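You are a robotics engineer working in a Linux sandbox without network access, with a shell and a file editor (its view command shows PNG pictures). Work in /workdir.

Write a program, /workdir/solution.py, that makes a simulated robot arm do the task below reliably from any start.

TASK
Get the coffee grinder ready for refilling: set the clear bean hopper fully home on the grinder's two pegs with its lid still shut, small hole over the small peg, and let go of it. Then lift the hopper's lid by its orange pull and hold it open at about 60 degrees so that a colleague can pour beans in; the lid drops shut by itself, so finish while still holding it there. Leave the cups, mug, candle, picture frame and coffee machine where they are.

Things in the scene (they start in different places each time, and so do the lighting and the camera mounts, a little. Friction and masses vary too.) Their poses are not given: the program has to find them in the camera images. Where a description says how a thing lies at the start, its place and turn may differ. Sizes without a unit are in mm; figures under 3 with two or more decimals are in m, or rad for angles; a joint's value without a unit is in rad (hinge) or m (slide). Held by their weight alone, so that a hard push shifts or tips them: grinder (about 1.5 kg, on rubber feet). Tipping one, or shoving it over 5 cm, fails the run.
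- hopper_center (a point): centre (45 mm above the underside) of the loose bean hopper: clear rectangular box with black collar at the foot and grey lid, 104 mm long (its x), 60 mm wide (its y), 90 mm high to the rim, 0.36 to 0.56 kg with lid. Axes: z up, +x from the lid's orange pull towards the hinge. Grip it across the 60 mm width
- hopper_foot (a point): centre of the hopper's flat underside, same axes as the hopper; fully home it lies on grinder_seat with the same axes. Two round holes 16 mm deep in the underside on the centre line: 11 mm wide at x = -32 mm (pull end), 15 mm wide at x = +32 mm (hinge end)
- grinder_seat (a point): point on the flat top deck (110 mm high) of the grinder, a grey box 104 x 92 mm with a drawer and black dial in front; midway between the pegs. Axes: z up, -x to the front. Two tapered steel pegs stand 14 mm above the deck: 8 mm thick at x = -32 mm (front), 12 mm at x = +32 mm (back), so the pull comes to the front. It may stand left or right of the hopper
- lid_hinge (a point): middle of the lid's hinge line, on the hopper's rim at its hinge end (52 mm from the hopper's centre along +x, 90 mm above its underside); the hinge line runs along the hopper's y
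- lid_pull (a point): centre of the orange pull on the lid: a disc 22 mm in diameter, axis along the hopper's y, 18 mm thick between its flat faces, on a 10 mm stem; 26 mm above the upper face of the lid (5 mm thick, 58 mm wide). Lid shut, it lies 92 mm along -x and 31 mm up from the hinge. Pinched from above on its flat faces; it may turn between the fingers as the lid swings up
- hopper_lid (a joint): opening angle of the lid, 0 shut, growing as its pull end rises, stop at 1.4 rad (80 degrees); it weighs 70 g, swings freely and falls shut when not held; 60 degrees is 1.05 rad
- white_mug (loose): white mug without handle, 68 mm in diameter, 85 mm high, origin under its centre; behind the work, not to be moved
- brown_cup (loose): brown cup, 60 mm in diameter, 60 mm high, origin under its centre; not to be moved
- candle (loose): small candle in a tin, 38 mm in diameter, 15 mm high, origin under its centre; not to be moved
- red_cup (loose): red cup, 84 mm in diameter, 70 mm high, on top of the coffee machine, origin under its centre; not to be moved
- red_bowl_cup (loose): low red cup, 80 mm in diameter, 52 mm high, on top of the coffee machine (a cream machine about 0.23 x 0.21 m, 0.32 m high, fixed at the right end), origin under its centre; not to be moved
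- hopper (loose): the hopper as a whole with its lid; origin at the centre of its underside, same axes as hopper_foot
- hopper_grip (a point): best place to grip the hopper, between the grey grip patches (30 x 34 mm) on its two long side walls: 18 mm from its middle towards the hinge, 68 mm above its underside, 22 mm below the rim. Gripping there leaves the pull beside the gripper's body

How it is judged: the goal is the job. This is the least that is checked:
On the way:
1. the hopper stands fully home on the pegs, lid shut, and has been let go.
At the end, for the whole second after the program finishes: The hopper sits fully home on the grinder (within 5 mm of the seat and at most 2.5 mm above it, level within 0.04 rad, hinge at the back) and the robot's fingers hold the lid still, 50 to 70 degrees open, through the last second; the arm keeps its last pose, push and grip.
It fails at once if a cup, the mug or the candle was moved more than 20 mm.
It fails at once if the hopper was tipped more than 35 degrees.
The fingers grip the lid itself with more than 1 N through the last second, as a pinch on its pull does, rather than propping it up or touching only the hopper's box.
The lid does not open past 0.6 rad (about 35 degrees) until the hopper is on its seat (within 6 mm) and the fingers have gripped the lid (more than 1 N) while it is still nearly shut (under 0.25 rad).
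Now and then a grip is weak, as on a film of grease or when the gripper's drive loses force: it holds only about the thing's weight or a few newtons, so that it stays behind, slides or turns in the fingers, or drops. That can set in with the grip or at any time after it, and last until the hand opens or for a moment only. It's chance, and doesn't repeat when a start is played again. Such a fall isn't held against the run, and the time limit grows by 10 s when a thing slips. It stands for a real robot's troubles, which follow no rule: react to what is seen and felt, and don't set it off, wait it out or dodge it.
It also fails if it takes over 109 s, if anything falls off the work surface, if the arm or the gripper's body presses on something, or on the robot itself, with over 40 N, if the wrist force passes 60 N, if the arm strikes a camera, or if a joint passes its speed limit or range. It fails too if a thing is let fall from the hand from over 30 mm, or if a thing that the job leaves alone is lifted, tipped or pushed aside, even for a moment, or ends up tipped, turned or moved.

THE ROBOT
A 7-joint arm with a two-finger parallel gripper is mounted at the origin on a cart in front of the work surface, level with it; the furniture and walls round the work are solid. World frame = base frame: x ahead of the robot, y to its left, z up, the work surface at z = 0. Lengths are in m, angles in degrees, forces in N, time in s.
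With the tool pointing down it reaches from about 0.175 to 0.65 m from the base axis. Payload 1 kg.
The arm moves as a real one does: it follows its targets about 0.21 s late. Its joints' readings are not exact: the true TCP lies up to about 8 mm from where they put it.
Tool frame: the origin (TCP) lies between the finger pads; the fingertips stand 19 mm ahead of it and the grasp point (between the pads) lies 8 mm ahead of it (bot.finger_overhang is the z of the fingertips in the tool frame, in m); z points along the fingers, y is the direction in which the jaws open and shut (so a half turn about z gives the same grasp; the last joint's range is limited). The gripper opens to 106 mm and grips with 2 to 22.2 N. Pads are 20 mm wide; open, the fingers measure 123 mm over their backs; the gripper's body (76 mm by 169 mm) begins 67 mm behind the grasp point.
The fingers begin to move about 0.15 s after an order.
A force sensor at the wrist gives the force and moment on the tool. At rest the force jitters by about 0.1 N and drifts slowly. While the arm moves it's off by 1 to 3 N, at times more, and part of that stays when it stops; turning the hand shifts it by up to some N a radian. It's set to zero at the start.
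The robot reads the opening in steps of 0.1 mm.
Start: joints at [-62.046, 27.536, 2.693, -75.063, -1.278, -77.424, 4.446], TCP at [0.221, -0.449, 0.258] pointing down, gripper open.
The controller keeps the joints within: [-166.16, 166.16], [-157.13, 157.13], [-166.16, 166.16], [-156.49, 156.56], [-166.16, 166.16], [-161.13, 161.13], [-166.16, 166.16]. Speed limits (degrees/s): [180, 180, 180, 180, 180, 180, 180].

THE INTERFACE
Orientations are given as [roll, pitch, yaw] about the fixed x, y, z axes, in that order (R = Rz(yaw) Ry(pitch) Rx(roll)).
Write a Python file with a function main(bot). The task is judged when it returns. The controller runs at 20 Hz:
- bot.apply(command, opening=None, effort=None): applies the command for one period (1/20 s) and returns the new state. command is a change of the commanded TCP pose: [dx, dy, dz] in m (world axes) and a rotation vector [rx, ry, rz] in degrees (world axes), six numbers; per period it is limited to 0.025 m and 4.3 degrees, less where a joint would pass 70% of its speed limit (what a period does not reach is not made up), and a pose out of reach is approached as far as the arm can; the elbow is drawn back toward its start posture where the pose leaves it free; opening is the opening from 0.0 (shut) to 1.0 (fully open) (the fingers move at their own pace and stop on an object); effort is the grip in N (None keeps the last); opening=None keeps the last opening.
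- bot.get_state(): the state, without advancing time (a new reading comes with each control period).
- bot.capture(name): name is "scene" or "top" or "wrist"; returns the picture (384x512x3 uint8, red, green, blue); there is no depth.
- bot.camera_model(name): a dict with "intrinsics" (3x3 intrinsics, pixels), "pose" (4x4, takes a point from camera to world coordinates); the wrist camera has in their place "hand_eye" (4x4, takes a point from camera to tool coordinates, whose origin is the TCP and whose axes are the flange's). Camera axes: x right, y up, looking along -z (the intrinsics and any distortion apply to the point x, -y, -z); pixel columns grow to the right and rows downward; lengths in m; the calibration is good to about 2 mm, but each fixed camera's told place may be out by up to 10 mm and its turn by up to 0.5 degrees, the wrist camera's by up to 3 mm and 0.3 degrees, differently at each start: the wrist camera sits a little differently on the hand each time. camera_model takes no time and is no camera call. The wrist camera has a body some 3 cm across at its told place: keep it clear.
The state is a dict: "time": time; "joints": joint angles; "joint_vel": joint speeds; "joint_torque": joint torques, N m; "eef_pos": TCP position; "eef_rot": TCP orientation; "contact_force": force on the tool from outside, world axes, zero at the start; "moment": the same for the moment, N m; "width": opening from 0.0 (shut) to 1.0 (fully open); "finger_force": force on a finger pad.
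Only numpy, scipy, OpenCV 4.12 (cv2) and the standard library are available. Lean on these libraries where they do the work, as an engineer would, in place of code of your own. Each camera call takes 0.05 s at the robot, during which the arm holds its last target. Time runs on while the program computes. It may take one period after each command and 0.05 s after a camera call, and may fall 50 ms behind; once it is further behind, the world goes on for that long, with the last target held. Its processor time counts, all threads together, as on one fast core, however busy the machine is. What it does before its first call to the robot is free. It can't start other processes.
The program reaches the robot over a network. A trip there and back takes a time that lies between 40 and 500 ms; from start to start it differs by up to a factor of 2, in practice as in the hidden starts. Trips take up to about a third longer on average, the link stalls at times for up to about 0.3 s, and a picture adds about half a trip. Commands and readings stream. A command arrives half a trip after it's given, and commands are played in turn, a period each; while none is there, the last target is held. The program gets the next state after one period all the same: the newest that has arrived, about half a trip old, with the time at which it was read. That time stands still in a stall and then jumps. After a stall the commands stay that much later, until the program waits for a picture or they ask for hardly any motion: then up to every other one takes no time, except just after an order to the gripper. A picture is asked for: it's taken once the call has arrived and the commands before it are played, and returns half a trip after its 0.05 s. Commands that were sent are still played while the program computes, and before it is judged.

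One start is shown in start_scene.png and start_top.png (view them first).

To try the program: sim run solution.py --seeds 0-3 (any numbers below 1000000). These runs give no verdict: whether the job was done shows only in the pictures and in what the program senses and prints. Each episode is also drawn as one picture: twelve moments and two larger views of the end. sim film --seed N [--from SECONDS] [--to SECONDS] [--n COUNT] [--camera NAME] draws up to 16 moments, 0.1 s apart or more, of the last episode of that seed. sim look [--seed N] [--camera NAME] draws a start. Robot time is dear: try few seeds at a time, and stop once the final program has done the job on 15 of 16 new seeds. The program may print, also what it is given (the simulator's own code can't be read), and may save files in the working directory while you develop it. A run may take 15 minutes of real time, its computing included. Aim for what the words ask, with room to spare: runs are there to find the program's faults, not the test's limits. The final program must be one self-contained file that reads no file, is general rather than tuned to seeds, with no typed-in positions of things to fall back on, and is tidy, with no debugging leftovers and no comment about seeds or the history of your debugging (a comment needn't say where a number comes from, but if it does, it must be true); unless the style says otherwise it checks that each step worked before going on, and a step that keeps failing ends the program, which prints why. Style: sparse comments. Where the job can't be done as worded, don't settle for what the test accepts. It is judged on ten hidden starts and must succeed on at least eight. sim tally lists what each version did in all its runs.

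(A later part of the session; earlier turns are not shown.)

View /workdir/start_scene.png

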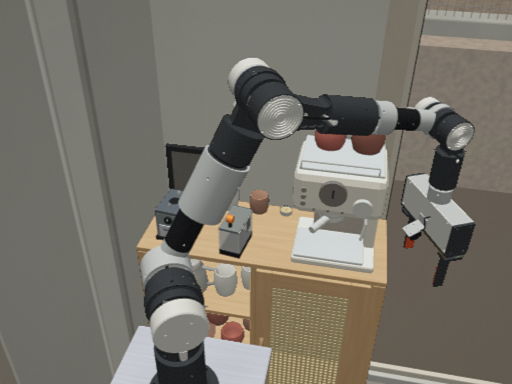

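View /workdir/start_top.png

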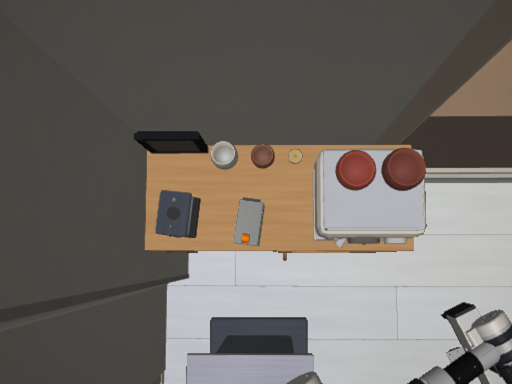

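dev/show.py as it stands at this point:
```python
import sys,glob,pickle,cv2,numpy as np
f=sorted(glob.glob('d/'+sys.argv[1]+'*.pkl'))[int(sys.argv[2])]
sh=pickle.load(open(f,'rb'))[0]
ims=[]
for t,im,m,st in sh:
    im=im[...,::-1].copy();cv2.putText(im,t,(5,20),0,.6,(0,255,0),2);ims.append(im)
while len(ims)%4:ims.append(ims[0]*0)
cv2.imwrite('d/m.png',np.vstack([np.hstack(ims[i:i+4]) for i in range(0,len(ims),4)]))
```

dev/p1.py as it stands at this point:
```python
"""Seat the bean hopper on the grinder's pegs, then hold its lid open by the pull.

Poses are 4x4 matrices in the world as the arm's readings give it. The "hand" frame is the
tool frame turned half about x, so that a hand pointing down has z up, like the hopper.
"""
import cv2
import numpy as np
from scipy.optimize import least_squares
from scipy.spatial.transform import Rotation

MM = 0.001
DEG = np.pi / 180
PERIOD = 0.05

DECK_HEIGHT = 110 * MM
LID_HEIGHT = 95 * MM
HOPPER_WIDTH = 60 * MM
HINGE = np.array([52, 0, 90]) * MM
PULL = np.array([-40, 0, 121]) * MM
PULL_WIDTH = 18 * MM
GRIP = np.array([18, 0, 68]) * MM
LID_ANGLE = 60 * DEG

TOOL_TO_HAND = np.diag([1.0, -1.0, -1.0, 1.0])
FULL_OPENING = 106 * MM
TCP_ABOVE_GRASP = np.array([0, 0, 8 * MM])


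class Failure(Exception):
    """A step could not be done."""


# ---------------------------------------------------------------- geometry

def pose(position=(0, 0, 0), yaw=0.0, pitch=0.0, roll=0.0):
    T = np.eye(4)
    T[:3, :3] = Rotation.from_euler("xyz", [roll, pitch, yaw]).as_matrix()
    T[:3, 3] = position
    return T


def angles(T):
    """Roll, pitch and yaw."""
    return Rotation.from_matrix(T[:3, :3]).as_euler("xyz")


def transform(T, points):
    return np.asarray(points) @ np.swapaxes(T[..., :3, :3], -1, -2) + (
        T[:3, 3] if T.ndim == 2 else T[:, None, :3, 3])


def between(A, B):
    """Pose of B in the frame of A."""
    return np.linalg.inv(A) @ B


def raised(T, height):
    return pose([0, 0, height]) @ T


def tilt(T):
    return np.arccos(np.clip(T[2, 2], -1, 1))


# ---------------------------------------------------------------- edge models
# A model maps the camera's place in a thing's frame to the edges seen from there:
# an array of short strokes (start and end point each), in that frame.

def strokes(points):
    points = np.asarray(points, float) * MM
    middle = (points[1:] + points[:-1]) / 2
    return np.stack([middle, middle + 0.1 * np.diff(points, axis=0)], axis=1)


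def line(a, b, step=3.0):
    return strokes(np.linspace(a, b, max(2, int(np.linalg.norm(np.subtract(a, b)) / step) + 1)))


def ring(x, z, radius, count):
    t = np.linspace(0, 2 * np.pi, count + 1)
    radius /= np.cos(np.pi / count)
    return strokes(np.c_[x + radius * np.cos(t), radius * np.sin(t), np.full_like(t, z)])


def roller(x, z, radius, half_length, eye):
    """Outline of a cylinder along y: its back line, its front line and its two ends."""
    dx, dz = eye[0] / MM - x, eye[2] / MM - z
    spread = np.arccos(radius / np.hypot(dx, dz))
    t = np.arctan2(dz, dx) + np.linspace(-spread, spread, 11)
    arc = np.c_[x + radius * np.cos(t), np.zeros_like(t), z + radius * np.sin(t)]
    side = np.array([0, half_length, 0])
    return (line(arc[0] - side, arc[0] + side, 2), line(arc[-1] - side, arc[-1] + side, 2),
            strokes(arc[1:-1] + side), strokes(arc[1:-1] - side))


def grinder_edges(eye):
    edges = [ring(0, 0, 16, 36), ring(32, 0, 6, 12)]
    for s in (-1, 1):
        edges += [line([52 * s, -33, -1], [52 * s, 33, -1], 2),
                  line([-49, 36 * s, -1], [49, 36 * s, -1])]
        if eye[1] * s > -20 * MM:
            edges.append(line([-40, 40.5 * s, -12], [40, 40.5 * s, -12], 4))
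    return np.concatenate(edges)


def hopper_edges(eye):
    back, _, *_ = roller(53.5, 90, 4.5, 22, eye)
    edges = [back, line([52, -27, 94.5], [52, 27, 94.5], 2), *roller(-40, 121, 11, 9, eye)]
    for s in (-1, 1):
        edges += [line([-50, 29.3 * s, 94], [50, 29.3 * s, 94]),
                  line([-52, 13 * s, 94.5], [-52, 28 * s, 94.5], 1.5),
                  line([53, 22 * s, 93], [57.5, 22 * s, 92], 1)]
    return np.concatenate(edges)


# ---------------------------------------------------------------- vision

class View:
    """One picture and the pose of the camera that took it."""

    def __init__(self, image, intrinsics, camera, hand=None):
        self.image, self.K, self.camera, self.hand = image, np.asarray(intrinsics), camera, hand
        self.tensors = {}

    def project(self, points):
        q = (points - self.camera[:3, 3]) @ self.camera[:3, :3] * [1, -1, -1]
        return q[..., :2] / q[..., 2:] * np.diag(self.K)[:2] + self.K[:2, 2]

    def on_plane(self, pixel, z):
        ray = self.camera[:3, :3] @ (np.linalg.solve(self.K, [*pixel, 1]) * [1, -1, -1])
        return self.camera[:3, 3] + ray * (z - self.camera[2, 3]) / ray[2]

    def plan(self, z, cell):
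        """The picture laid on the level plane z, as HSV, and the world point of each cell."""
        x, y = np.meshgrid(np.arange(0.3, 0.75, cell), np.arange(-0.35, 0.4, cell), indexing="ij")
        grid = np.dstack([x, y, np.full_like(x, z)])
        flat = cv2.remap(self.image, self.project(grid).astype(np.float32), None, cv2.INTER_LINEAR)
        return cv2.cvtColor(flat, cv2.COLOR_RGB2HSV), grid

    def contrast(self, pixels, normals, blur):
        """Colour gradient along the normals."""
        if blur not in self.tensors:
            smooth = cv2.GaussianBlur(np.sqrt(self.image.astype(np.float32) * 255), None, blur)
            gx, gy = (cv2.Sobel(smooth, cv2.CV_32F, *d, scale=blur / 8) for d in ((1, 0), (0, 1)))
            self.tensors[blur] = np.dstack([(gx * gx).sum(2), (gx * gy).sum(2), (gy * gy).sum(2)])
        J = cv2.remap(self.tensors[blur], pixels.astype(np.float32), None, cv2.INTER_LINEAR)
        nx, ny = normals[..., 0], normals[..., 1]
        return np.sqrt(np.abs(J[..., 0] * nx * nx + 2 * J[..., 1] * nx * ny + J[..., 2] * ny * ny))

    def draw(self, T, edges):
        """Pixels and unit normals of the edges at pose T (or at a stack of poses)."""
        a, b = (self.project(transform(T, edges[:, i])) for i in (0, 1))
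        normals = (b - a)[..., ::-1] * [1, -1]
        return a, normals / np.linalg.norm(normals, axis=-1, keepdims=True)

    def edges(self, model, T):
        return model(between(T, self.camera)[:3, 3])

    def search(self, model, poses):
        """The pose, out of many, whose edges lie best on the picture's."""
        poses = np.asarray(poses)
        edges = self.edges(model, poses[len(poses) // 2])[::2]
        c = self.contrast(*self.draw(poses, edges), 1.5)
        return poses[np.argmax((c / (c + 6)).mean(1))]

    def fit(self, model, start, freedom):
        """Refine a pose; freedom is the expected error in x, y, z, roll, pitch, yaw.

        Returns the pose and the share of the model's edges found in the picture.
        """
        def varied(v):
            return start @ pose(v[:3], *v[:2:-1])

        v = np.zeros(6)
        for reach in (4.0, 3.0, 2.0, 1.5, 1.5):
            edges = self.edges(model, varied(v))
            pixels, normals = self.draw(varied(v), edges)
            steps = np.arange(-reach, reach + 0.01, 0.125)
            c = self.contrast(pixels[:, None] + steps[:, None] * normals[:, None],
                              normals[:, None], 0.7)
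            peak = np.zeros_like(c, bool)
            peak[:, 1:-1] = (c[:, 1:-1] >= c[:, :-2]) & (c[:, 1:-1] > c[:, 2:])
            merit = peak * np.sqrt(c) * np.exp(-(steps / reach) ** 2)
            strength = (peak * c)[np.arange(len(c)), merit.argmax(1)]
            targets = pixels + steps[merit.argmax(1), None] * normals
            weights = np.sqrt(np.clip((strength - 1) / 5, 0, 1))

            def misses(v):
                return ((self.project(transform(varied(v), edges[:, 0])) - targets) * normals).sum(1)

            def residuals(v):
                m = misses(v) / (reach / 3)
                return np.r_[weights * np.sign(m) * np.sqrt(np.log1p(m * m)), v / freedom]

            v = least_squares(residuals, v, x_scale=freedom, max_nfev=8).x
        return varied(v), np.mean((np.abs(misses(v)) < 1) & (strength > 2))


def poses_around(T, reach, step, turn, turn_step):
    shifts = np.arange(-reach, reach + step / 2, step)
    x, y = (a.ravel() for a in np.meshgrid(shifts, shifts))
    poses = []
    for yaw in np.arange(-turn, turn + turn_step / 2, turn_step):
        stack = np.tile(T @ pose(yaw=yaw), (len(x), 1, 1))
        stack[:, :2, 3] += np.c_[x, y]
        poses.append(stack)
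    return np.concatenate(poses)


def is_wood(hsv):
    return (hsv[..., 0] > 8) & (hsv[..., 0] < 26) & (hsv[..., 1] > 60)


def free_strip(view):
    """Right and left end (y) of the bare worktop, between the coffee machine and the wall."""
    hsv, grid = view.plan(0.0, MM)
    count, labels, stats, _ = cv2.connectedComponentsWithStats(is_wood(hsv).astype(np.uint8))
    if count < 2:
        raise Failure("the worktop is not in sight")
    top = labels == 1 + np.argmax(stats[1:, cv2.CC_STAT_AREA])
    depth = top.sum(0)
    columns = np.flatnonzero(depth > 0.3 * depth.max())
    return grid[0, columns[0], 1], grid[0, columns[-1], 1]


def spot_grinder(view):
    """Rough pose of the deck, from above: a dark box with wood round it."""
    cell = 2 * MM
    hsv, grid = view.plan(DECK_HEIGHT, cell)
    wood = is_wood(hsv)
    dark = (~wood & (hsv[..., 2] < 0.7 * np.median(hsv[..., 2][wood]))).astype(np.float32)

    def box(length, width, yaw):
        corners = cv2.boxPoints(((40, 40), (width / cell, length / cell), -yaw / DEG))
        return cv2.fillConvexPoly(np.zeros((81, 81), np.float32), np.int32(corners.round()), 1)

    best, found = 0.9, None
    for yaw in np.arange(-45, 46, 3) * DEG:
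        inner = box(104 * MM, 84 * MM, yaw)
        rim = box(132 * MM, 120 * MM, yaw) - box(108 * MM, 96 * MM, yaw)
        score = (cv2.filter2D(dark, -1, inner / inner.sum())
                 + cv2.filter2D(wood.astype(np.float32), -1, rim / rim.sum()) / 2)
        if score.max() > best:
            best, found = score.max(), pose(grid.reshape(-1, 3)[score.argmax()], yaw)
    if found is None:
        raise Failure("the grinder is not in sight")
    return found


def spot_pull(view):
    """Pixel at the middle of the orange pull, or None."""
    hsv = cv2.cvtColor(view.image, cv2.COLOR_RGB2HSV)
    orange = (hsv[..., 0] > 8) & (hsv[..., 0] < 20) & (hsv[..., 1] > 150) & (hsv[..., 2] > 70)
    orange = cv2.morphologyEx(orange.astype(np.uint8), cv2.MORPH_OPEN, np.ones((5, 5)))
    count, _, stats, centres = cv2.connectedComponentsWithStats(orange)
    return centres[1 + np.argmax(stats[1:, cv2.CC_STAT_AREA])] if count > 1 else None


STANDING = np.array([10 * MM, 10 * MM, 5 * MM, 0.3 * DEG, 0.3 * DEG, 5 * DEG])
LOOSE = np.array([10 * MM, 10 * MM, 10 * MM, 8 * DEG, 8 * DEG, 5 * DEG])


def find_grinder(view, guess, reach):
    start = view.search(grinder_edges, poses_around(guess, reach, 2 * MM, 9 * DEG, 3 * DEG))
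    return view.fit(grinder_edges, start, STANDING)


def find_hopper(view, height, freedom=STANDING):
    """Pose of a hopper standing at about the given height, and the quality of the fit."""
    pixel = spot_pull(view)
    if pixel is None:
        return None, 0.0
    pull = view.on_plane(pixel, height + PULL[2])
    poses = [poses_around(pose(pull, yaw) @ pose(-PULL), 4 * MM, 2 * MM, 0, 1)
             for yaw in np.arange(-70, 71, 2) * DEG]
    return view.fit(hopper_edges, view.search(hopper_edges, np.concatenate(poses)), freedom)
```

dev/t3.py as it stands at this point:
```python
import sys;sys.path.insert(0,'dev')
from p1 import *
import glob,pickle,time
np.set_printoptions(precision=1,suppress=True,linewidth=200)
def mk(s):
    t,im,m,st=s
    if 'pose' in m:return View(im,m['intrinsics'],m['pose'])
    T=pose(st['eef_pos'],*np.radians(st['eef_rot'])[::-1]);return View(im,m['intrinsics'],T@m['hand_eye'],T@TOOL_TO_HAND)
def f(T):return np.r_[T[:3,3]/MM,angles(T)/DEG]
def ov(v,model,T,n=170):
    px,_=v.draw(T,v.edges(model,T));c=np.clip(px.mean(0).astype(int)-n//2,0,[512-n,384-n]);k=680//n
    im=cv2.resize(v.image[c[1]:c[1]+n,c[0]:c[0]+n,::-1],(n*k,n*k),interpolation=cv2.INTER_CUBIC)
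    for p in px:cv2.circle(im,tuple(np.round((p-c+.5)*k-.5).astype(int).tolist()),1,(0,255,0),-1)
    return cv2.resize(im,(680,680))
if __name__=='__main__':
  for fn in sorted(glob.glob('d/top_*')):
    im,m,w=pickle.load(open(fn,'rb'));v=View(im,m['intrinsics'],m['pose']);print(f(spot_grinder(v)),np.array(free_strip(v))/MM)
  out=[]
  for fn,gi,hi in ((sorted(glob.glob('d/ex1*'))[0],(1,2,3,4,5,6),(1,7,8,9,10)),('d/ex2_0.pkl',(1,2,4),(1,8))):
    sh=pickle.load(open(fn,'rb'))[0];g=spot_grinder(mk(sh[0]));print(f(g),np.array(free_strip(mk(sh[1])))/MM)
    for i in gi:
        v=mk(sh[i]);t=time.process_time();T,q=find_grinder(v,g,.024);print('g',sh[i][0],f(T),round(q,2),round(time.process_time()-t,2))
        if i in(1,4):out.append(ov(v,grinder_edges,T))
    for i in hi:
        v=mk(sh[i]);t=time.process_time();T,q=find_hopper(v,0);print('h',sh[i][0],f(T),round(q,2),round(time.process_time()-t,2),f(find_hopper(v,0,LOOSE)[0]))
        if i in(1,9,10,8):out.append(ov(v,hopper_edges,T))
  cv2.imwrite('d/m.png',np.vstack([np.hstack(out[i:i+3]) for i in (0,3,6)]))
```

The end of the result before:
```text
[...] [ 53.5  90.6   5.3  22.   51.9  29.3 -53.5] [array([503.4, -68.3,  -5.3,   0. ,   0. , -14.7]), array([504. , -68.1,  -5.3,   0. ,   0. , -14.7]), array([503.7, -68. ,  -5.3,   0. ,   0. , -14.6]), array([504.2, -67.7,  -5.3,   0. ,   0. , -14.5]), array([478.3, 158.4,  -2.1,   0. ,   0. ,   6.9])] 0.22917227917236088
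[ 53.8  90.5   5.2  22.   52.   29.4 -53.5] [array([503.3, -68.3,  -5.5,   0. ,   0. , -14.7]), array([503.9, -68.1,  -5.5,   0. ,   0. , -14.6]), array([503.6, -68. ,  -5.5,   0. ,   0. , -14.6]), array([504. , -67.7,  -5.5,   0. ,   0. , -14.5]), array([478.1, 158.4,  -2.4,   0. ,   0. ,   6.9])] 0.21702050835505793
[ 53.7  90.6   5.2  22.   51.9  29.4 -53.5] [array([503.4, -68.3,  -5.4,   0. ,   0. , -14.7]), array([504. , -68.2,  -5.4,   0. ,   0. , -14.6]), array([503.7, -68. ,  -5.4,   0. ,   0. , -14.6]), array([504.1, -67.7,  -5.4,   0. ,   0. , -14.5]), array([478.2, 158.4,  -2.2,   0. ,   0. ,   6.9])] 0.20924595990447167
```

```bash
cd /workdir; python3 - <<'E'
s=open('dev/p1.py').read()
a=s.index('def hopper_edges');b=s.index('# ---------------------------------------------------------------- vision')
s=s[:a]+'''def hinge_edges(eye):
    edges = [roller(53.7, 90.6, 5.2, 22, eye)[0], line([52, -27, 94.5], [52, 27, 94.5], 2)]
    return edges + [line([53.5, 22 * s, 95], [58, 22 * s, 93], 0.8) for s in (-1, 1)]


def hopper_edges(eye):
    edges = [*hinge_edges(eye), *roller(-40, 121, 11, 9, eye)]
    for s in (-1, 1):
        edges += [line([-50, 29.3 * s, 94], [50, 29.3 * s, 94]),
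                  line([-53.5, 13 * s, 94.5], [-53.5, 28 * s, 94.5], 1.5)]
    return np.concatenate(edges)


def held_hopper_edges(eye):
    """The hinge end, which is all the wrist camera sees of a hopper in the hand."""
    edges = [*hinge_edges(eye), line([52, -28, 0], [52, 28, 0], 2)]
    for s in (-1, 1):
        edges += [line([40, 29.3 * s, 94], [50, 29.3 * s, 94], 1),
                  line([52, 30 * s, 0], [52, 30 * s, 70], 5)]
    return np.concatenate(edges)


'''+s[b:]
s=s.replace("    columns = np.flatnonzero(depth > 0.3 * depth.max())\n    return grid[0, columns[0], 1], grid[0, columns[-1], 1]",
"    y = grid[0, :, 1]\n    return y[depth > 0.5 * depth.max()][0], y[depth > 0.15 * depth.max()][-1]")
open('dev/p1.py','w').write(s)
E
cat > dev/p2.py <<'E'


# ---------------------------------------------------------------- motion

class Arm:
    def __init__(self, bot):
        self.bot = bot
        self.state = bot.get_state()
        self.target = self.hand

    @property
    def hand(self):
        return pose(self.state["eef_pos"], *self.state["eef_rot"][::-1] * DEG) @ TOOL_TO_HAND

    @property
    def gap(self):
        return self.state["width"] * FULL_OPENING

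    @property
    def force(self):
        return np.array(self.state["contact_force"])

    def step(self, target, **fingers):
        shift = target[:3, 3] - self.target[:3, 3]
        turn = Rotation.from_matrix(target[:3, :3] @ self.target[:3, :3].T).as_rotvec() / DEG
        self.state = self.bot.apply(np.r_[shift, turn], **fingers)
        self.target = target

    def hold(self, seconds):
        for _ in range(round(seconds / PERIOD)):
            self.step(self.target)

    def fingers(self, gap, effort=None):
        self.step(self.target, opening=min(gap / FULL_OPENING, 1.0), effort=effort)

    def wait_for(self, condition, seconds):
        for _ in range(round(seconds / PERIOD)):
            if condition():
                return True
            self.step(self.target)
        return condition()

    def settle(self):
        self.wait_for(lambda: np.linalg.norm(self.hand[:3, 3] - self.target[:3, 3]) < 0.7 * MM, 1.5)

    def move(self, goal, speed=0.25, stop=None):
        """Ease along a straight line; returns False if stop() cut the move short."""
        start = self.target
        shift = goal[:3, 3] - start[:3, 3]
        turn = Rotation.from_matrix(goal[:3, :3] @ start[:3, :3].T).as_rotvec()
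        distance = np.linalg.norm(shift)
        seconds = max(1.5 * distance / speed, 1.5 * np.linalg.norm(turn), np.sqrt(6 * distance / 0.7))
        for share in eased(seconds):
            T = pose(start[:3, 3] + share * shift)
            T[:3, :3] = Rotation.from_rotvec(share * turn).as_matrix() @ start[:3, :3]
            self.step(T)
            if stop and stop():
                return False
        return True

    def rise_to(self, height, speed=0.25):
        if height > self.target[2, 3]:
            self.move(raised(self.target, height - self.target[2, 3]), speed)

    def rest_force(self):
        samples = []
        for _ in range(4):
            self.step(self.target)
            samples.append(self.force)
        return np.mean(samples, axis=0)

    def lower_to_touch(self, floor, speed, threshold=3.0):
        """Go down until something pushes back or the TCP is at height floor; True on a touch."""
        self.settle()
        free = self.rest_force()[2]

        def touched():
            return self.force[2] - free > threshold

        while self.target[2, 3] > floor and not touched():
            self.step(raised(self.target, -speed * PERIOD))
        if not self.wait_for(touched, 0.8):
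            return False
        self.move(raised(self.target, self.hand[2, 3] - self.target[2, 3]))
        return True

    def look(self):
        self.hold(0.45)
        image = self.bot.capture("wrist")
        self.state = self.bot.get_state()
        model = self.bot.camera_model("wrist")
        camera = self.hand @ TOOL_TO_HAND @ model["hand_eye"]
        return View(image, model["intrinsics"], camera, self.hand)


def eased(seconds):
    t = np.linspace(0, 1, int(np.ceil(seconds / PERIOD)) + 2)[1:]
    return t * t * (3 - 2 * t)


class Alcove:
    """The room between the wall on the left and the coffee machine on the right."""

    WALL_BEYOND_WORKTOP = 12 * MM
    MACHINE_OVERHANG = 11 * MM
    MACHINE_SHOULDER = 0.29
    MACHINE_TOP_INSET = 15 * MM
    BODY = np.array([[x, y, z] for x in (-20, 20) for y in (-84.5, 84.5) for z in (59, 140)]) * MM
    WRIST = np.array([0, 0, 287 * MM])
    WRIST_HOUSING = 93 * MM

    def __init__(self, right, left):
        self.wall = left + self.WALL_BEYOND_WORKTOP
        self.machine = right + self.MACHINE_OVERHANG

    def overlap(self, hand):
        """How far the arm reaches into the safety margins on the left and on the right."""
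        body = transform(hand, self.BODY)
        wrist = transform(hand, self.WRIST)[1] + self.WRIST_HOUSING
        left = max(body[:, 1].max() + 5 * MM, wrist + 12 * MM) - self.wall
        inset = self.MACHINE_TOP_INSET * (body[:, 2] > self.MACHINE_SHOULDER)
        return left, (self.machine - inset - body[:, 1]).max() + 4 * MM

    def shifted_clear(self, hand, extra=8 * MM):
        left, right = self.overlap(raised(hand, -0.1))
        return pose([0, max(right + extra, 0) - max(left + extra, 0), 0]) @ hand

    def leaned_clear(self, thing, hand_in_thing, most_lean, most_shift=0.0):
        """Hand pose at a thing, leaned about the thing's x axis and shifted as far as needed."""
        left, right = self.overlap(thing @ hand_in_thing)
        side = 1 if left > right else -1
        for share in np.linspace(0, 1, 41):
            dodge = pose([0, -side * min(1.5 * share, 1) * most_shift, 0],
                         roll=side * share * most_lean)
            hand = thing @ dodge @ hand_in_thing
            if max(self.overlap(hand)) <= 0:
                break
        return hand


# ---------------------------------------------------------------- the job

class Job:
    def __init__(self, bot):
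        self.bot = bot
        self.arm = Arm(bot)

    def say(self, text):
        print(f"{self.arm.state['time']:5.1f} s  {text}")

    def survey(self):
        arm = self.arm
        model = self.bot.camera_model("top")
        top = View(self.bot.capture("top"), model["intrinsics"], np.asarray(model["pose"]))
        rough = spot_grinder(top)
        right, left = free_strip(top)
        self.overview = pose([rough[0, 3] - 0.05, (left + right) / 2, 0.30])
        arm.fingers(FULL_OPENING)
        arm.move(pose([0.29, -0.08, 0.32], -0.2), 0.35)
        arm.move(self.overview, 0.3)
        arm.hold(0.3)
        view = arm.look()
        arm.target = arm.hand
        edge = free_strip(view)[1]
        self.alcove = Alcove(right + edge - left, edge)
        self.seat, q = find_grinder(view, rough, 26 * MM)
        self.hopper, q2 = find_hopper(view, 0.0)
        LOG('survey', self.seat, q, self.hopper, q2, right, left, edge)

    def view_from_above(self, thing, height):
        hand = pose(thing[:3, 3], angles(thing)[2]) @ pose([-25 * MM, 0, height])
        self.arm.move(self.alcove.shifted_clear(hand))
        return self.arm.look()

    def run(self):
        arm = self.arm
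        self.survey()
        self.seat, q = find_grinder(self.view_from_above(self.seat, 0.075), self.seat, 6 * MM)
        LOG('grinder', self.seat, q)
        self.hopper, q = find_hopper(self.view_from_above(self.hopper, 0.18), 0)
        LOG('hopper', self.hopper, q)
        H = pose(self.hopper[:3, 3], angles(self.hopper)[2])
        grip = self.alcove.leaned_clear(H @ pose(GRIP), pose(TCP_ABOVE_GRASP), 7 * DEG, 15 * MM)
        off = between(H, grip)
        LOG('grip', off, self.alcove.overlap(grip))
        arm.fingers(HOPPER_WIDTH + 2 * (abs(off[1, 3]) + 10 * MM))
        arm.move(raised(grip, 0.07))
        arm.move(grip, 0.12)
        v = arm.look()
        LOG('pre', arm.force, v.fit(held_hopper_edges, H, STANDING))
        arm.fingers(0, 22.2)
        arm.wait_for(lambda: arm.state['finger_force'] > 15, 2)
        nominal = between(pose(GRIP + TCP_ABOVE_GRASP), np.eye(4))
        def held(tag, guess):
            v = arm.look()
            T, q = v.fit(held_hopper_edges, v.hand @ guess, LOOSE)
            LOG(tag, between(v.hand, T), q, arm.force, arm.state['moment'], arm.gap, arm.state['finger_force'])
            return between(v.hand, T)
        h = held('closed', nominal)
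        arm.move(raised(arm.target, 0.015))
        h = held('lifted', h)
        arm.rise_to(self.seat[2, 3] + 0.03 + 0.076)
        S = pose(self.seat[:3, 3], angles(self.seat)[2])
        place = self.alcove.leaned_clear(S, np.linalg.inv(h), 5 * DEG)
        arm.move(raised(place, 0.03))
        h = held('hover', h)
        place = self.alcove.leaned_clear(S, np.linalg.inv(h), 5 * DEG)
        arm.move(raised(place, 0.02))
        t = arm.lower_to_touch(place[2, 3] - 0.006, 0.01)
        LOG('touch', t, between(place, arm.hand), arm.force)
        h2 = held('down', h)
        arm.fingers(HOPPER_WIDTH + 20 * MM)
        arm.wait_for(lambda: arm.gap > 76 * MM, 2)
        held('released', h)
        arm.rise_to(S[2, 3] + 0.175)
        self.hopper, q = find_hopper(self.view_from_above(S, 0.175), S[2, 3])
        LOG('seated', between(S, self.hopper), q)
        H = pose(self.hopper[:3, 3], angles(self.hopper)[2])
        pinch = self.alcove.leaned_clear(H @ pose(PULL), pose(TCP_ABOVE_GRASP - [0, h[1, 3], 0]), 5 * DEG)
        arm.fingers(40 * MM)
        arm.move(raised(pinch, 0.04))
        arm.move(pinch, 0.1)
        arm.look()
        LOG('prepinch', arm.force)
        arm.fingers(0, 5)
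        arm.wait_for(lambda: arm.state['finger_force'] > 3, 2)
        arm.look()
        LOG('pinch', arm.force, arm.gap, arm.state['finger_force'])
        for k in range(3):
            for share in eased(1.5):
                swing = transform(pose(pitch=(k + share) / 3 * LID_ANGLE), PULL - HINGE) - (PULL - HINGE)
                arm.step(pose(H[:3, :3] @ swing) @ pinch)
            arm.look()
            LOG('open', arm.force, arm.gap, arm.state['finger_force'])


def main(bot):
    try:
        Job(bot).run()
    except Failure as failure:
        print("Giving up:", failure)
E
cat > dev/rec.py <<'E'


import pickle as _pk, time as _t, os as _os
np.set_printoptions(precision=2, suppress=True, linewidth=220)
def _f(a):
    if isinstance(a, np.ndarray) and a.shape == (4, 4): return np.r_[a[:3, 3] / MM, angles(a) / DEG].round(1)
    if isinstance(a, tuple): return [_f(b) for b in a]
    if isinstance(a, (float, np.floating)): return round(float(a), 4)
    return a
def LOG(*a): print('   %.1f' % _REC.bot.get_state()['time'], *map(_f, a))
class _Rec:
    def __init__(s, bot): s.bot = bot; s.shots = []; s.log = []; s.finger_overhang = bot.finger_overhang
    def get_state(s): return s.bot.get_state()
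    def camera_model(s, n): return s.bot.camera_model(n)
    def apply(s, c, **k):
        st = s.bot.apply(c, **k); s.log.append((c, st)); return st
    def capture(s, n):
        im = s.bot.capture(n); st = s.bot.get_state(); s.shots.append(('%d %.1f' % (len(s.shots), st['time']), im, s.bot.camera_model(n), st)); return im
_main = main
def main(bot):
    global _REC
    _REC = _Rec(bot); fn = '/workdir/d/run_%d.pkl' % (_t.time() * 1000); print(fn)
    try: _main(_REC)
    finally: _pk.dump((_REC.shots, _REC.log), open(fn, 'wb'))
E
cat dev/p1.py dev/p2.py dev/rec.py > dev/try.py; sim run dev/try.py --seeds 0-0;  python3 dev/show.py run -1
```

View /workdir/d/m.png

```text
seed 0: ran (40.85 s, 0.79 s of it while the program computed)
  peaks (forces smoothed over 0.04 s; joint_speed as a share of its limit): {'wrist_N': 4.44, 'joint_speed': 0.28}
  printed:
    /workdir/d/run_1799218476933.pkl
       5.5 survey [510.1 155.7 112.    0.3  -0.  -14. ] 0.899 [493.9  24.5  -5.6  -0.2   0.2  11.7] 0.9945 -0.161 0.274 0.268
       7.7 grinder [511.4 156.4 110.    0.   -0.3 -13.8] 0.9725
       9.9 hopper [493.6  24.6  -4.8   0.    0.3  11.7] 0.9669
       9.9 grip [18.  0. 76.  0.  0.  0.] [-0.1467, -0.0935]
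       12.6 pre [-2.44 -1.07  0.06] [array([494.2,  24.1,  -4.5,   0.3,   0.5,  11.7]), 0.9635]
       14.1 closed [-17.   -0.9 -75.    0.3   0.5   0. ] 0.8905 [-3.39 -0.53 -0.24] [ 0.04  0.22 -0.03] 0.0599 22.1891
       15.5 lifted [-17.   -0.9 -75.    0.3   0.5   0. ] 0.9051 [-2.63 -1.29 -3.99] [-0.02  0.03  0.02] 0.0599 22.1869
       18.7 hover [-16.9  -0.8 -75.1   0.4   0.5  -0.1] 0.9416 [-1.9  -0.38 -3.84] [-0.01  0.02  0.03] 0.0599 22.1869
       23.1 touch True [ 0.4  0.  -4.5  0.  -0.1 -0. ] [-2.31 -0.4   1.69]
       24.1 down [-16.9  -1.2 -74.4   0.2   0.8   0.3] 0.9489 [-0.97 -0.31  2.76] [-0.1   0.   -0.04] 0.0599 22.1937
       25.5 released [-16.2  -1.  -74.7  -0.1   0.6   0.1] 0.9635 [-1.87 -0.29 -0.08] [-0.01  0.07  0.01] 0.08 0.0
       28.2 seated [-0.6  0.4 -4.9  0.   0.3  0.1] 0.9503
       30.5 prepinch [-1.75 -0.3   0.17]
       32.0 pinch [-1.62  0.07  0.95] 0.018 5.0005
       34.5 open [-2.63 -0.07 -0.46] 0.018 5.0
       36.9 open [-2.88  0.5  -0.03] 0.018 5.0
       39.4 open [-2.75  0.87  1.8 ] 0.018 5.0002
seed 0 drawn, picture: /workdir/pics/film_15_0.png
1 run
```

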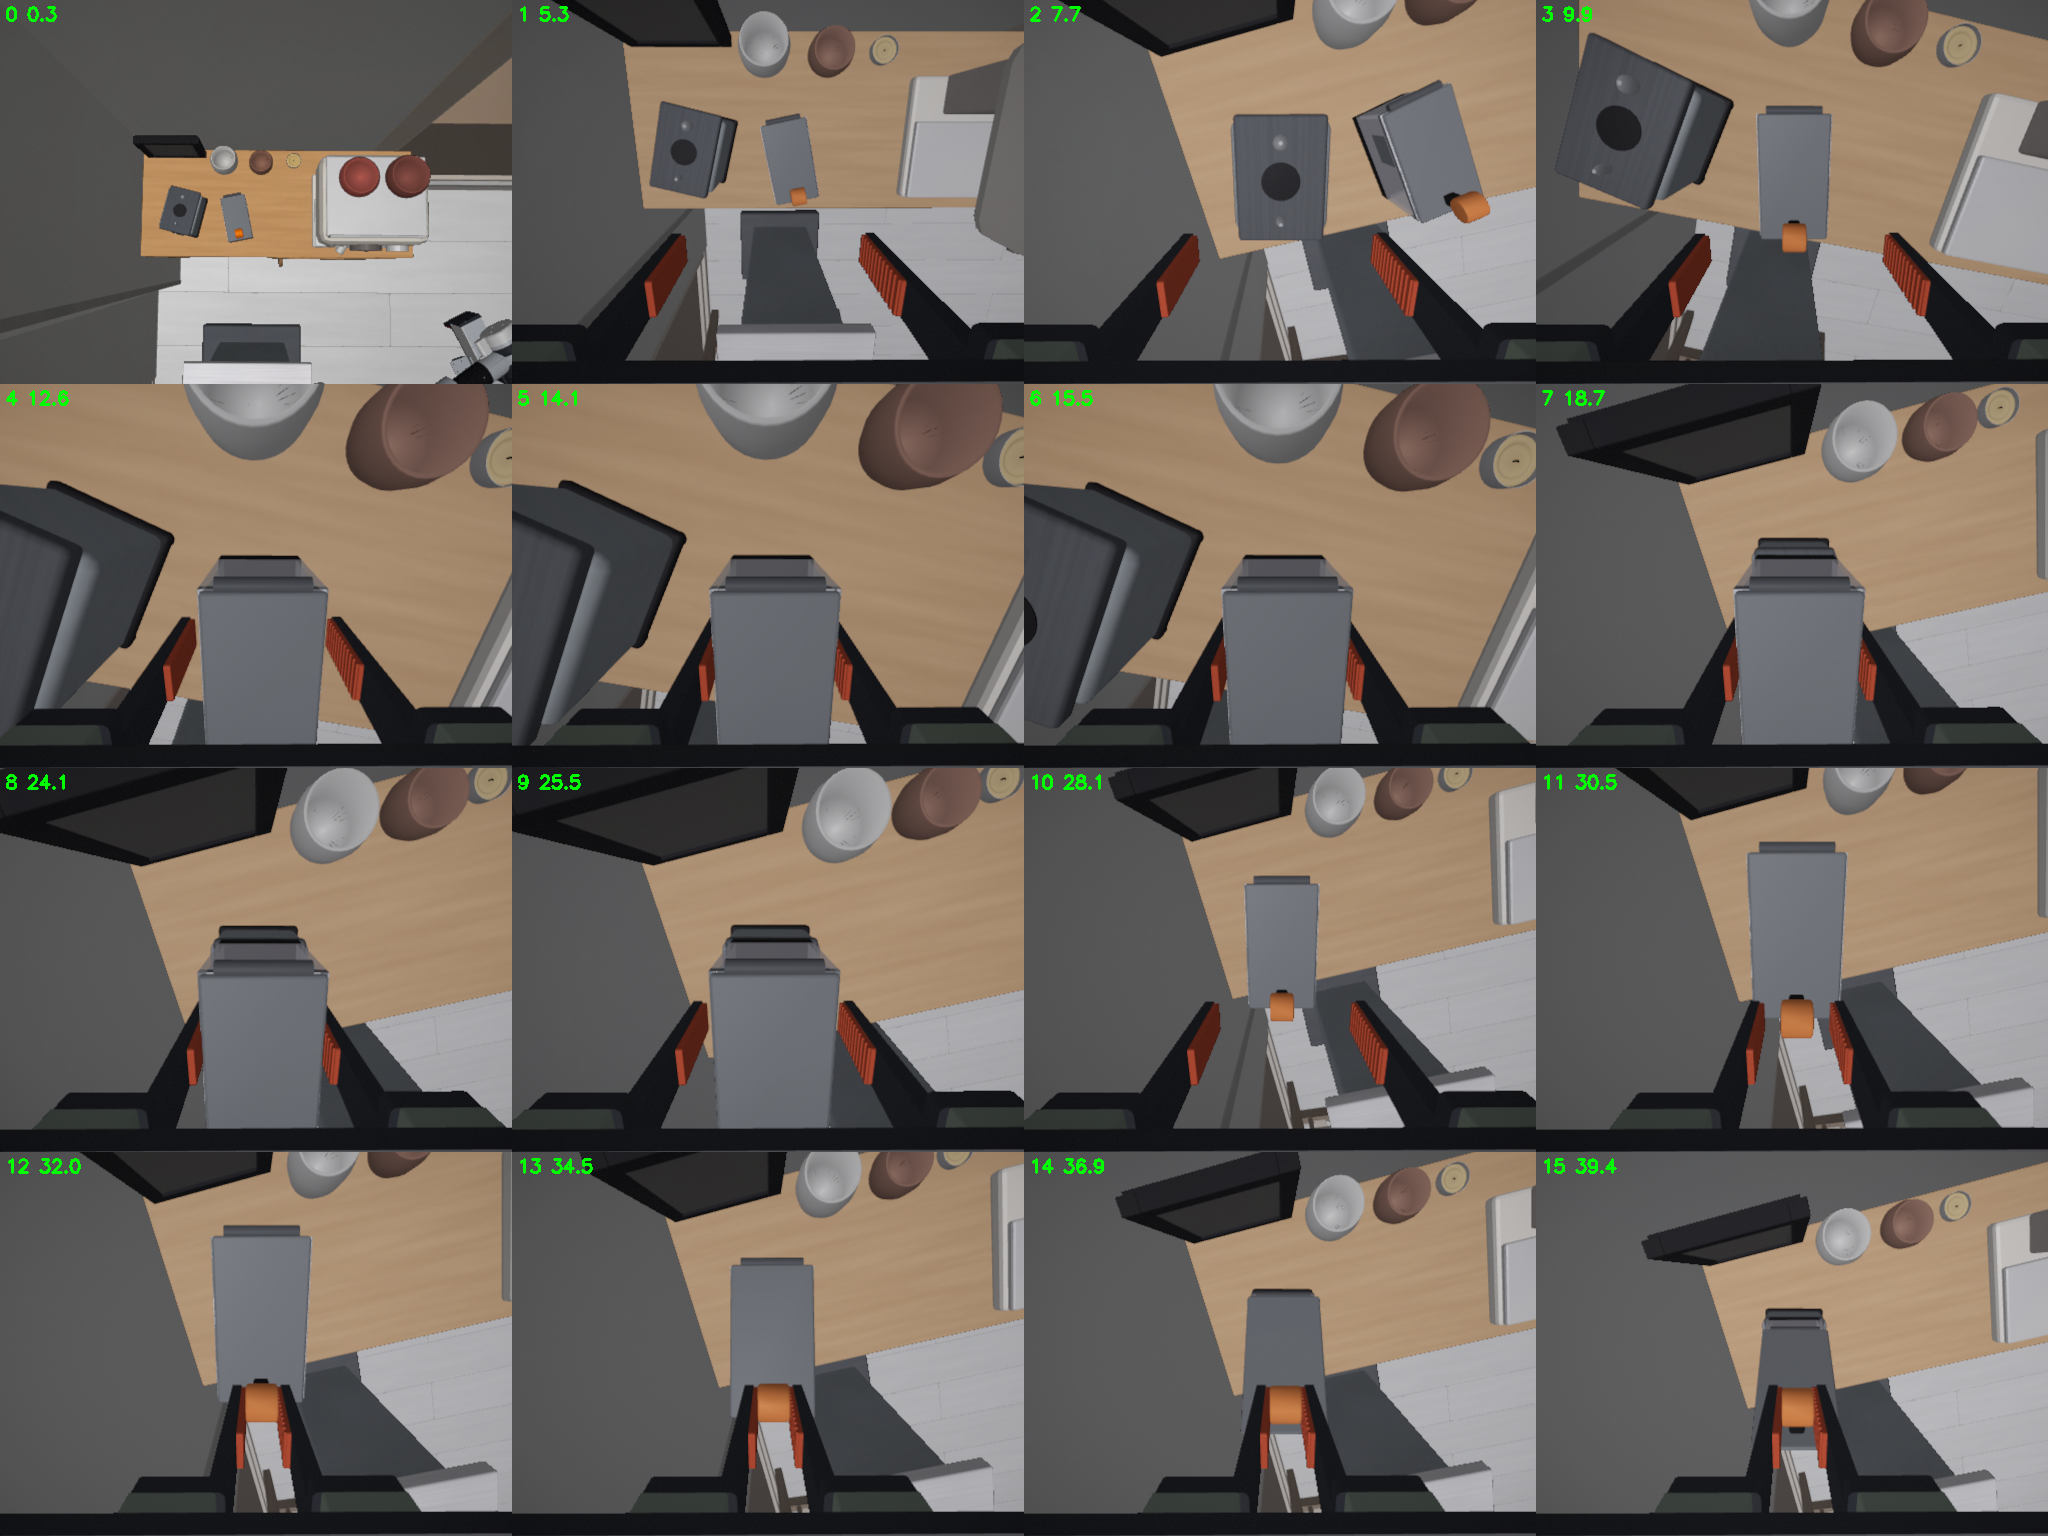

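```bash
cd /workdir; cat > dev/t5.py <<'E'
exec(open('dev/t3.py').read().split("if __name__")[0])
sh=pickle.load(open(sorted(glob.glob('d/ex1*'))[0],'rb'))[0];s0=pickle.load(open(sorted(glob.glob('d/run*'))[0],'rb'))[0]
views=[mk(sh[i]) for i in (2,4,5)]+[mk(s0[2])];zs=[.1046]*3+[.1055]
def model(p):
    def m(eye):
        e=[ring(0,0,p[0],36),ring(32,0,p[1],12)]
        for s in(-1,1):e+=[line([p[2]*s,-33,-1],[p[2]*s,33,-1],2),line([-49,p[3]*s,-1],[49,p[3]*s,-1]),line([-40,p[4]*s,-12],[40,p[4]*s,-12],4)]
        return np.concatenate(e)
    return m
p=np.array([16,6,52,36,40.5]);np.set_printoptions(precision=2)
Ts=[find_grinder(v,pose([.51,y,.11],-.22),.01)[0] for v,y in zip(views,(.124,.124,.124,.156))]
for it in range(3):
    tg=[]
    for v,T in zip(views,Ts):
        px,n=v.draw(T,v.edges(model(p),T));st=np.arange(-1.3,1.31,.1);c=v.contrast(px[:,None]+st[:,None]*n[:,None],n[:,None],.7);tg.append((px+st[c.argmax(1),None]*n,n,c.max(1)>3))
    def poses(x):return [pose(np.r_[T[:2,3]+x[5+3*i:7+3*i]*MM,zs[i]],angles(T)[2]+x[7+3*i]*DEG) for i,T in enumerate(Ts)]
    res=lambda x:np.concatenate([((v.draw(T,v.edges(model(x[:5]),T))[0]-t)*n).sum(1)*w for v,T,(t,n,w) in zip(views,poses(x),tg)])
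    r=least_squares(res,np.r_[p,np.zeros(12)],loss='cauchy',f_scale=.4);p=r.x[:5];Ts=poses(r.x);print(p,[f(T) for T in Ts],np.median(abs(r.fun)))
v=mk(s0[7]);a=ov(v,held_hopper_edges,v.hand@pose([-.0169,-.0008,-.0751],0,.5*DEG,.4*DEG),226)
cv2.imwrite('d/m.png',np.hstack([a,cv2.resize(s0[15][1][145:315,175:345,::-1],None,fx=4,fy=4,interpolation=cv2.INTER_CUBIC)]))
log=pickle.load(open(sorted(glob.glob('d/run*'))[0],'rb'))[1]
for c,s in log[::2]:
    if 15<s['time']<24.5:print(round(s['time'],2),c[:3]*1000,s['eef_pos']*1000,s['contact_force'],s['moment'])
E
python3 dev/t5.py
```

View /workdir/d/m.png

```text
[15.98  5.87 52.89 36.97 41.1 ] [array([507.36, 124.59, 104.6 ,   0.  ,   0.  , -11.88]), array([507.16, 124.68, 104.6 ,   0.  ,   0.  , -11.92]), array([507.22, 125.26, 104.6 ,   0.  ,   0.  , -12.07]), array([510.45, 156.69, 105.5 ,   0.  ,   0.  , -13.8 ])] 0.1891901189553302
[15.98  5.84 52.9  37.02 41.06] [array([507.34, 124.56, 104.6 ,   0.  ,   0.  , -11.89]), array([507.16, 124.65, 104.6 ,   0.  ,   0.  , -11.86]), array([507.24, 125.23, 104.6 ,   0.  ,   0.  , -12.06]), array([510.44, 156.68, 105.5 ,   0.  ,   0.  , -13.81])] 0.2032571668957624
[15.98  5.85 52.89 37.02 41.08] [array([507.34, 124.58, 104.6 ,   0.  ,   0.  , -11.89]), array([507.15, 124.65, 104.6 ,   0.  ,   0.  , -11.89]), array([507.21, 125.25, 104.6 ,   0.  ,   0.  , -12.06]), array([510.44, 156.69, 105.5 ,   0.  ,   0.  , -13.82])] 0.209019581261586
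15.01 [0. 0. 0.] [511.31  28.17  84.64] [-2.71 -1.27 -3.98] [-0.02  0.03  0.02]
15.59 [0.   0.   2.06] [511.16  28.29  86.15] [-2.67 -1.34 -3.94] [-0.02  0.03  0.03]
15.69 [0.   0.   4.36] [511.17  28.28  86.16] [-2.61 -1.34 -4.07] [-0.03  0.03  0.03]
15.79 [0.   0.   6.16] [511.18  28.28  86.17] [-2.47 -1.25 -4.07] [-0.03  0.03  0.02]
15.89 [0.   0.   7.44] [511.18  28.28  86.18] [-2.45 -1.3  -4.1 ] [-0.03  0.03  0.02]
15.99 [0.  0.  8.2] [510.8   28.3   86.98] [-2.69 -1.18 -4.35] [-0.02  0.03  0.03]
16.09 [0.   0.   8.46] [510.6   28.3   91.05] [-2.27 -0.95 -4.51] [-0.02  0.04  0.02]
16.19 [0.  0.  8.2] [510.94  28.26  99.35] [-2.05 -1.36 -4.71] [-0.01  0.03  0.02]
16.29 [0.   0.   7.44] [511.16  28.17 111.01] [-2.16 -1.8  -4.33] [-0.02  0.03  0.03]
16.39 [0.   0.   6.16] [511.27  27.96 125.15] [-3.08 -1.94 -4.1 ] [-0.03  0.03  0.02]
16.49 [0.   0.   4.36] [511.29  27.97 140.91] [-2.51 -1.07 -4.18] [-0.03  0.03  0.02]
16.59 [0.   0.   2.06] [511.37  28.28 157.32] [-2.92 -1.27 -4.39] [-0.01  0.04  0.02]
16.69 [ 0.1   0.75 -0.  ] [511.36  28.25 173.44] [-3.25 -0.73 -3.88] [-0.03  0.05  0.02]
16.79 [ 0.45  3.44 -0.02] [511.32  28.37 188.21] [-2.44 -1.14 -3.91] [-0.03  0.04  0.02]
16.89 [ 0.73  5.57 -0.04] [511.27  28.49 200.62] [-1.8  -1.37 -3.51] [-0.02  0.03  0.02]
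16.99 [ 0.93  7.12 -0.05] [511.4   28.4  209.48] [-2.32 -1.41 -3.35] [-0.02  0.02  0.02]
17.08 [ 1.06  8.11 -0.05] [511.29  28.45 213.41] [-2.38 -1.44 -3.12] [-0.03  0.03  0.02]
17.19 [ 1.11  8.54 -0.06] [511.26  29.62 214.86] [-2.35 -2.27 -4.33] [-0.14  0.03  0.03]
17.29 [ 1.1   8.39 -0.05] [512.42  36.65 216.55] [-2.85 -1.48 -3.73] [-0.07  0.04  0.02]
17.39 [ 1.    7.69 -0.05] [513.85  47.21 216.7 ] [-2.42 -1.42 -4.16] [-0.06  0.03  0.03]
17.48 [ 0.84  6.41 -0.04] [515.29  58.88 216.51] [-1.85 -1.07 -4.74] [-0.08  0.04  0.02]
17.58 [ 0.6   4.57 -0.03] [517.43  74.48 216.46] [-2.13 -0.73 -4.4 ] [-0.03  0.02  0.02]
17.69 [ 0.28  2.17 -0.01] [519.69  92.44 216.16] [-3.05 -0.52 -4.02] [-0.01  0.03  0.02]
17.79 [0. 0. 0.] [521.77 108.96 215.92] [-2.1  -1.08 -3.67] [-0.    0.02  0.01]
17.89 [0. 0. 0.] [523.62 124.4  215.63] [-1.54  0.71 -4.02] [0.01 0.01 0.02]
18.0 [0. 0. 0.] [525.2  138.51 215.31] [-2.47  0.39 -4.29] [0.03 0.01 0.01]
18.09 [0. 0. 0.] [526.07 147.38 215.05] [-2.28 -0.09 -3.7 ] [0.05 0.   0.01]
18.19 [0. 0. 0.] [526.56 152.22 214.95] [-2.32 -0.33 -4.28] [0.05 0.03 0.02]
18.78 [-0.   -0.01 -1.42] [527.62 154.03 215.12] [-1.89 -0.38 -3.87] [-0.02  0.02  0.02]
18.88 [-0.   -0.01 -2.11] [527.67 153.98 215.13] [-1.78 -0.44 -3.88] [-0.02  0.02  0.01]
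18.98 [-0.   -0.01 -1.42] [527.69 153.92 215.1 ] [-1.79 -0.52 -4.01] [-0.03  0.02  0.02]
19.08 [0. 0. 0.] [527.71 153.89 215.12] [-1.86 -0.5  -3.94] [-0.03  0.02  0.01]
19.18 [0. 0. 0.] [528.16 154.   214.93] [-2.04 -0.45 -3.65] [-0.02  0.02  0.01]
19.28 [0. 0. 0.] [528.18 153.95 213.24] [-2.22 -0.37 -3.73] [-0.03  0.03  0.01]
19.38 [0. 0. 0.] [527.76 153.87 209.27] [-1.93 -0.49 -4.38] [-0.02  0.01  0.01]
19.48 [0. 0. 0.] [527.31 153.82 206.48] [-2.04 -0.33 -4.24] [-0.02  0.03  0.02]
19.58 [0. 0. 0.] [527.67 153.79 205.96] [-1.52 -0.18 -3.84] [-0.01 -0.01  0.01]
19.68 [0. 0. 0.] [527.71 153.74 205.61] [-1.77 -0.12 -3.81] [-0.    0.01  0.02]
19.78 [0. 0. 0.] [527.55 153.79 205.24] [-1.71 -0.2  -3.71] [-0.01  0.02  0.02]
19.88 [ 0.   0.  -0.5] [527.63 153.79 205.08] [-1.84 -0.27 -3.77] [-0.    0.01  0.01]
19.98 [ 0.   0.  -0.5] [527.53 153.73 204.84] [-1.87 -0.38 -3.75] [-0.01  0.02  0.02]
20.08 [ 0.   0.  -0.5] [527.53 153.76 204.68] [-1.84 -0.19 -3.79] [-0.01  0.02  0.02]
20.18 [ 0.   0.  -0.5] [527.5  153.75 204.5 ] [-1.76 -0.24 -3.73] [-0.01  0.01  0.01]
20.28 [ 0.   0.  -0.5] [527.5  153.74 204.53] [-1.92 -0.38 -3.64] [-0.01  0.03  0.01]
20.38 [ 0.   0.  -0.5] [527.66 153.77 204.28] [-1.7  -0.37 -3.69] [-0.01  0.    0.01]
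20.48 [ 0.   0.  -0.5] [527.51 153.76 203.55] [-1.74 -0.37 -3.88] [-0.01  0.01  0.01]
20.59 [ 0.   0.  -0.5] [527.61 153.79 202.85] [-1.44 -0.37 -3.92] [-0.02  0.01  0.02]
20.68 [ 0.   0.  -0.5] [527.62 153.78 202.22] [-1.55 -0.44 -4.04] [-0.02  0.01  0.02]
20.78 [ 0.   0.  -0.5] [527.65 153.8  201.55] [-1.96 -0.4  -3.8 ] [-0.02  0.02  0.02]
20.88 [ 0.   0.  -0.5] [527.76 153.82 200.65] [-1.78 -0.44 -3.76] [-0.02  0.01  0.02]
20.98 [ 0.   0.  -0.5] [527.58 153.78 199.15] [-1.93 -0.59 -3.88] [-0.02  0.03  0.02]
21.08 [ 0.   0.  -0.5] [527.58 153.8  197.91] [-1.76 -0.53 -3.85] [-0.01  0.01  0.01]
21.18 [ 0.   0.  -0.5] [527.61 153.78 196.85] [-1.88 -0.31 -3.73] [-0.02  0.01  0.01]
21.28 [ 0.   0.  -0.5] [527.58 153.77 195.76] [-1.87 -0.   -3.72] [-0.01  0.01  0.02]
21.38 [ 0.   0.  -0.5] [527.58 153.78 194.73] [-1.97 -0.19 -3.77] [-0.01  0.01  0.01]
21.48 [ 0.   0.  -0.5] [527.59 153.78 193.72] [-1.93 -0.23 -3.87] [-0.01  0.01  0.01]
21.58 [ 0.   0.  -0.5] [527.58 153.78 192.71] [-1.92 -0.16 -4.06] [-0.01  0.01  0.01]
21.68 [ 0.   0.  -0.5] [527.58 153.78 191.79] [-1.87 -0.26 -4.06] [-0.    0.02  0.01]
21.78 [ 0.   0.  -0.5] [527.58 153.78 190.7 ] [-1.63 -0.02 -3.87] [-0.01  0.02  0.02]
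21.88 [ 0.   0.  -0.5] [527.58 153.78 189.7 ] [-1.8  -0.34 -3.65] [-0.01  0.02  0.02]
21.98 [ 0.   0.  -0.5] [527.58 153.78 188.7 ] [-2.01 -0.3  -3.78] [-0.01  0.02  0.01]
22.08 [ 0.   0.  -0.5] [527.58 153.78 187.7 ] [-1.79 -0.4  -3.67] [-0.01  0.02  0.02]
22.18 [ 0.   0.  -0.5] [527.58 153.78 186.7 ] [-1.82 -0.31 -4.03] [-0.01  0.01  0.02]
22.28 [ 0.   0.  -0.5] [527.58 153.78 185.7 ] [-1.9  -0.26 -3.91] [-0.01  0.01  0.01]
22.38 [ 0.   0.  -0.5] [527.58 153.78 184.7 ] [-1.82 -0.12 -3.86] [-0.01  0.01  0.02]
22.48 [0. 0. 0.] [527.58 153.78 183.7 ] [-1.96 -0.38 -3.75] [-0.01  0.02  0.02]
22.58 [0. 0. 0.] [527.58 153.78 182.7 ] [-1.9  -0.33 -3.81] [-0.02  0.02  0.01]
22.68 [0. 0. 0.] [527.58 153.78 181.7 ] [-1.87 -0.48 -3.88] [-0.02  0.02  0.02]
22.78 [0. 0. 0.] [527.66 153.74 181.19] [-1.83 -0.35 -2.65] [-0.02  0.13  0.02]
22.88 [0. 0. 0.] [527.77 153.7  181.03] [-1.99 -0.15 -0.76] [-0.04  0.29  0.02]
22.98 [0.   0.   0.27] [527.98 153.7  180.83] [-2.2  -0.29 -0.13] [-0.06  0.29 -0.  ]
23.08 [0.  0.  0.6] [528.03 153.67 180.79] [-2.34 -0.35  1.26] [-0.09  0.35 -0.01]
23.18 [0. 0. 0.] [528.04 153.67 180.78] [-2.61 -0.32  2.27] [-0.1   0.39 -0.02]
23.28 [0. 0. 0.] [528.06 153.66 180.77] [-2.74 -0.37  3.22] [-0.13  0.42 -0.03]
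23.38 [0. 0. 0.] [528.07 153.66 180.75] [-2.78 -0.34  3.79] [-0.16  0.45 -0.03]
23.48 [0. 0. 0.] [528.07 153.66 180.76] [-2.61 -0.32  3.77] [-0.16  0.4  -0.04]
23.58 [0. 0. 0.] [528.05 153.67 180.76] [-2.07 -0.25  3.47] [-0.14  0.28 -0.04]
24.16 [0. 0. 0.] [527.97 153.72 180.76] [-0.8  -0.29  2.82] [-0.11 -0.05 -0.03]
24.26 [0. 0. 0.] [527.96 153.72 180.76] [-0.51 -0.28  2.6 ] [-0.09 -0.08 -0.04]
24.37 [0. 0. 0.] [527.95 153.73 180.76] [-0.51 -0.18  2.55] [-0.08 -0.11 -0.02]
24.46 [0. 0. 0.] [527.94 153.73 180.76] [-0.38 -0.33  2.42] [-0.09 -0.14 -0.03]
```

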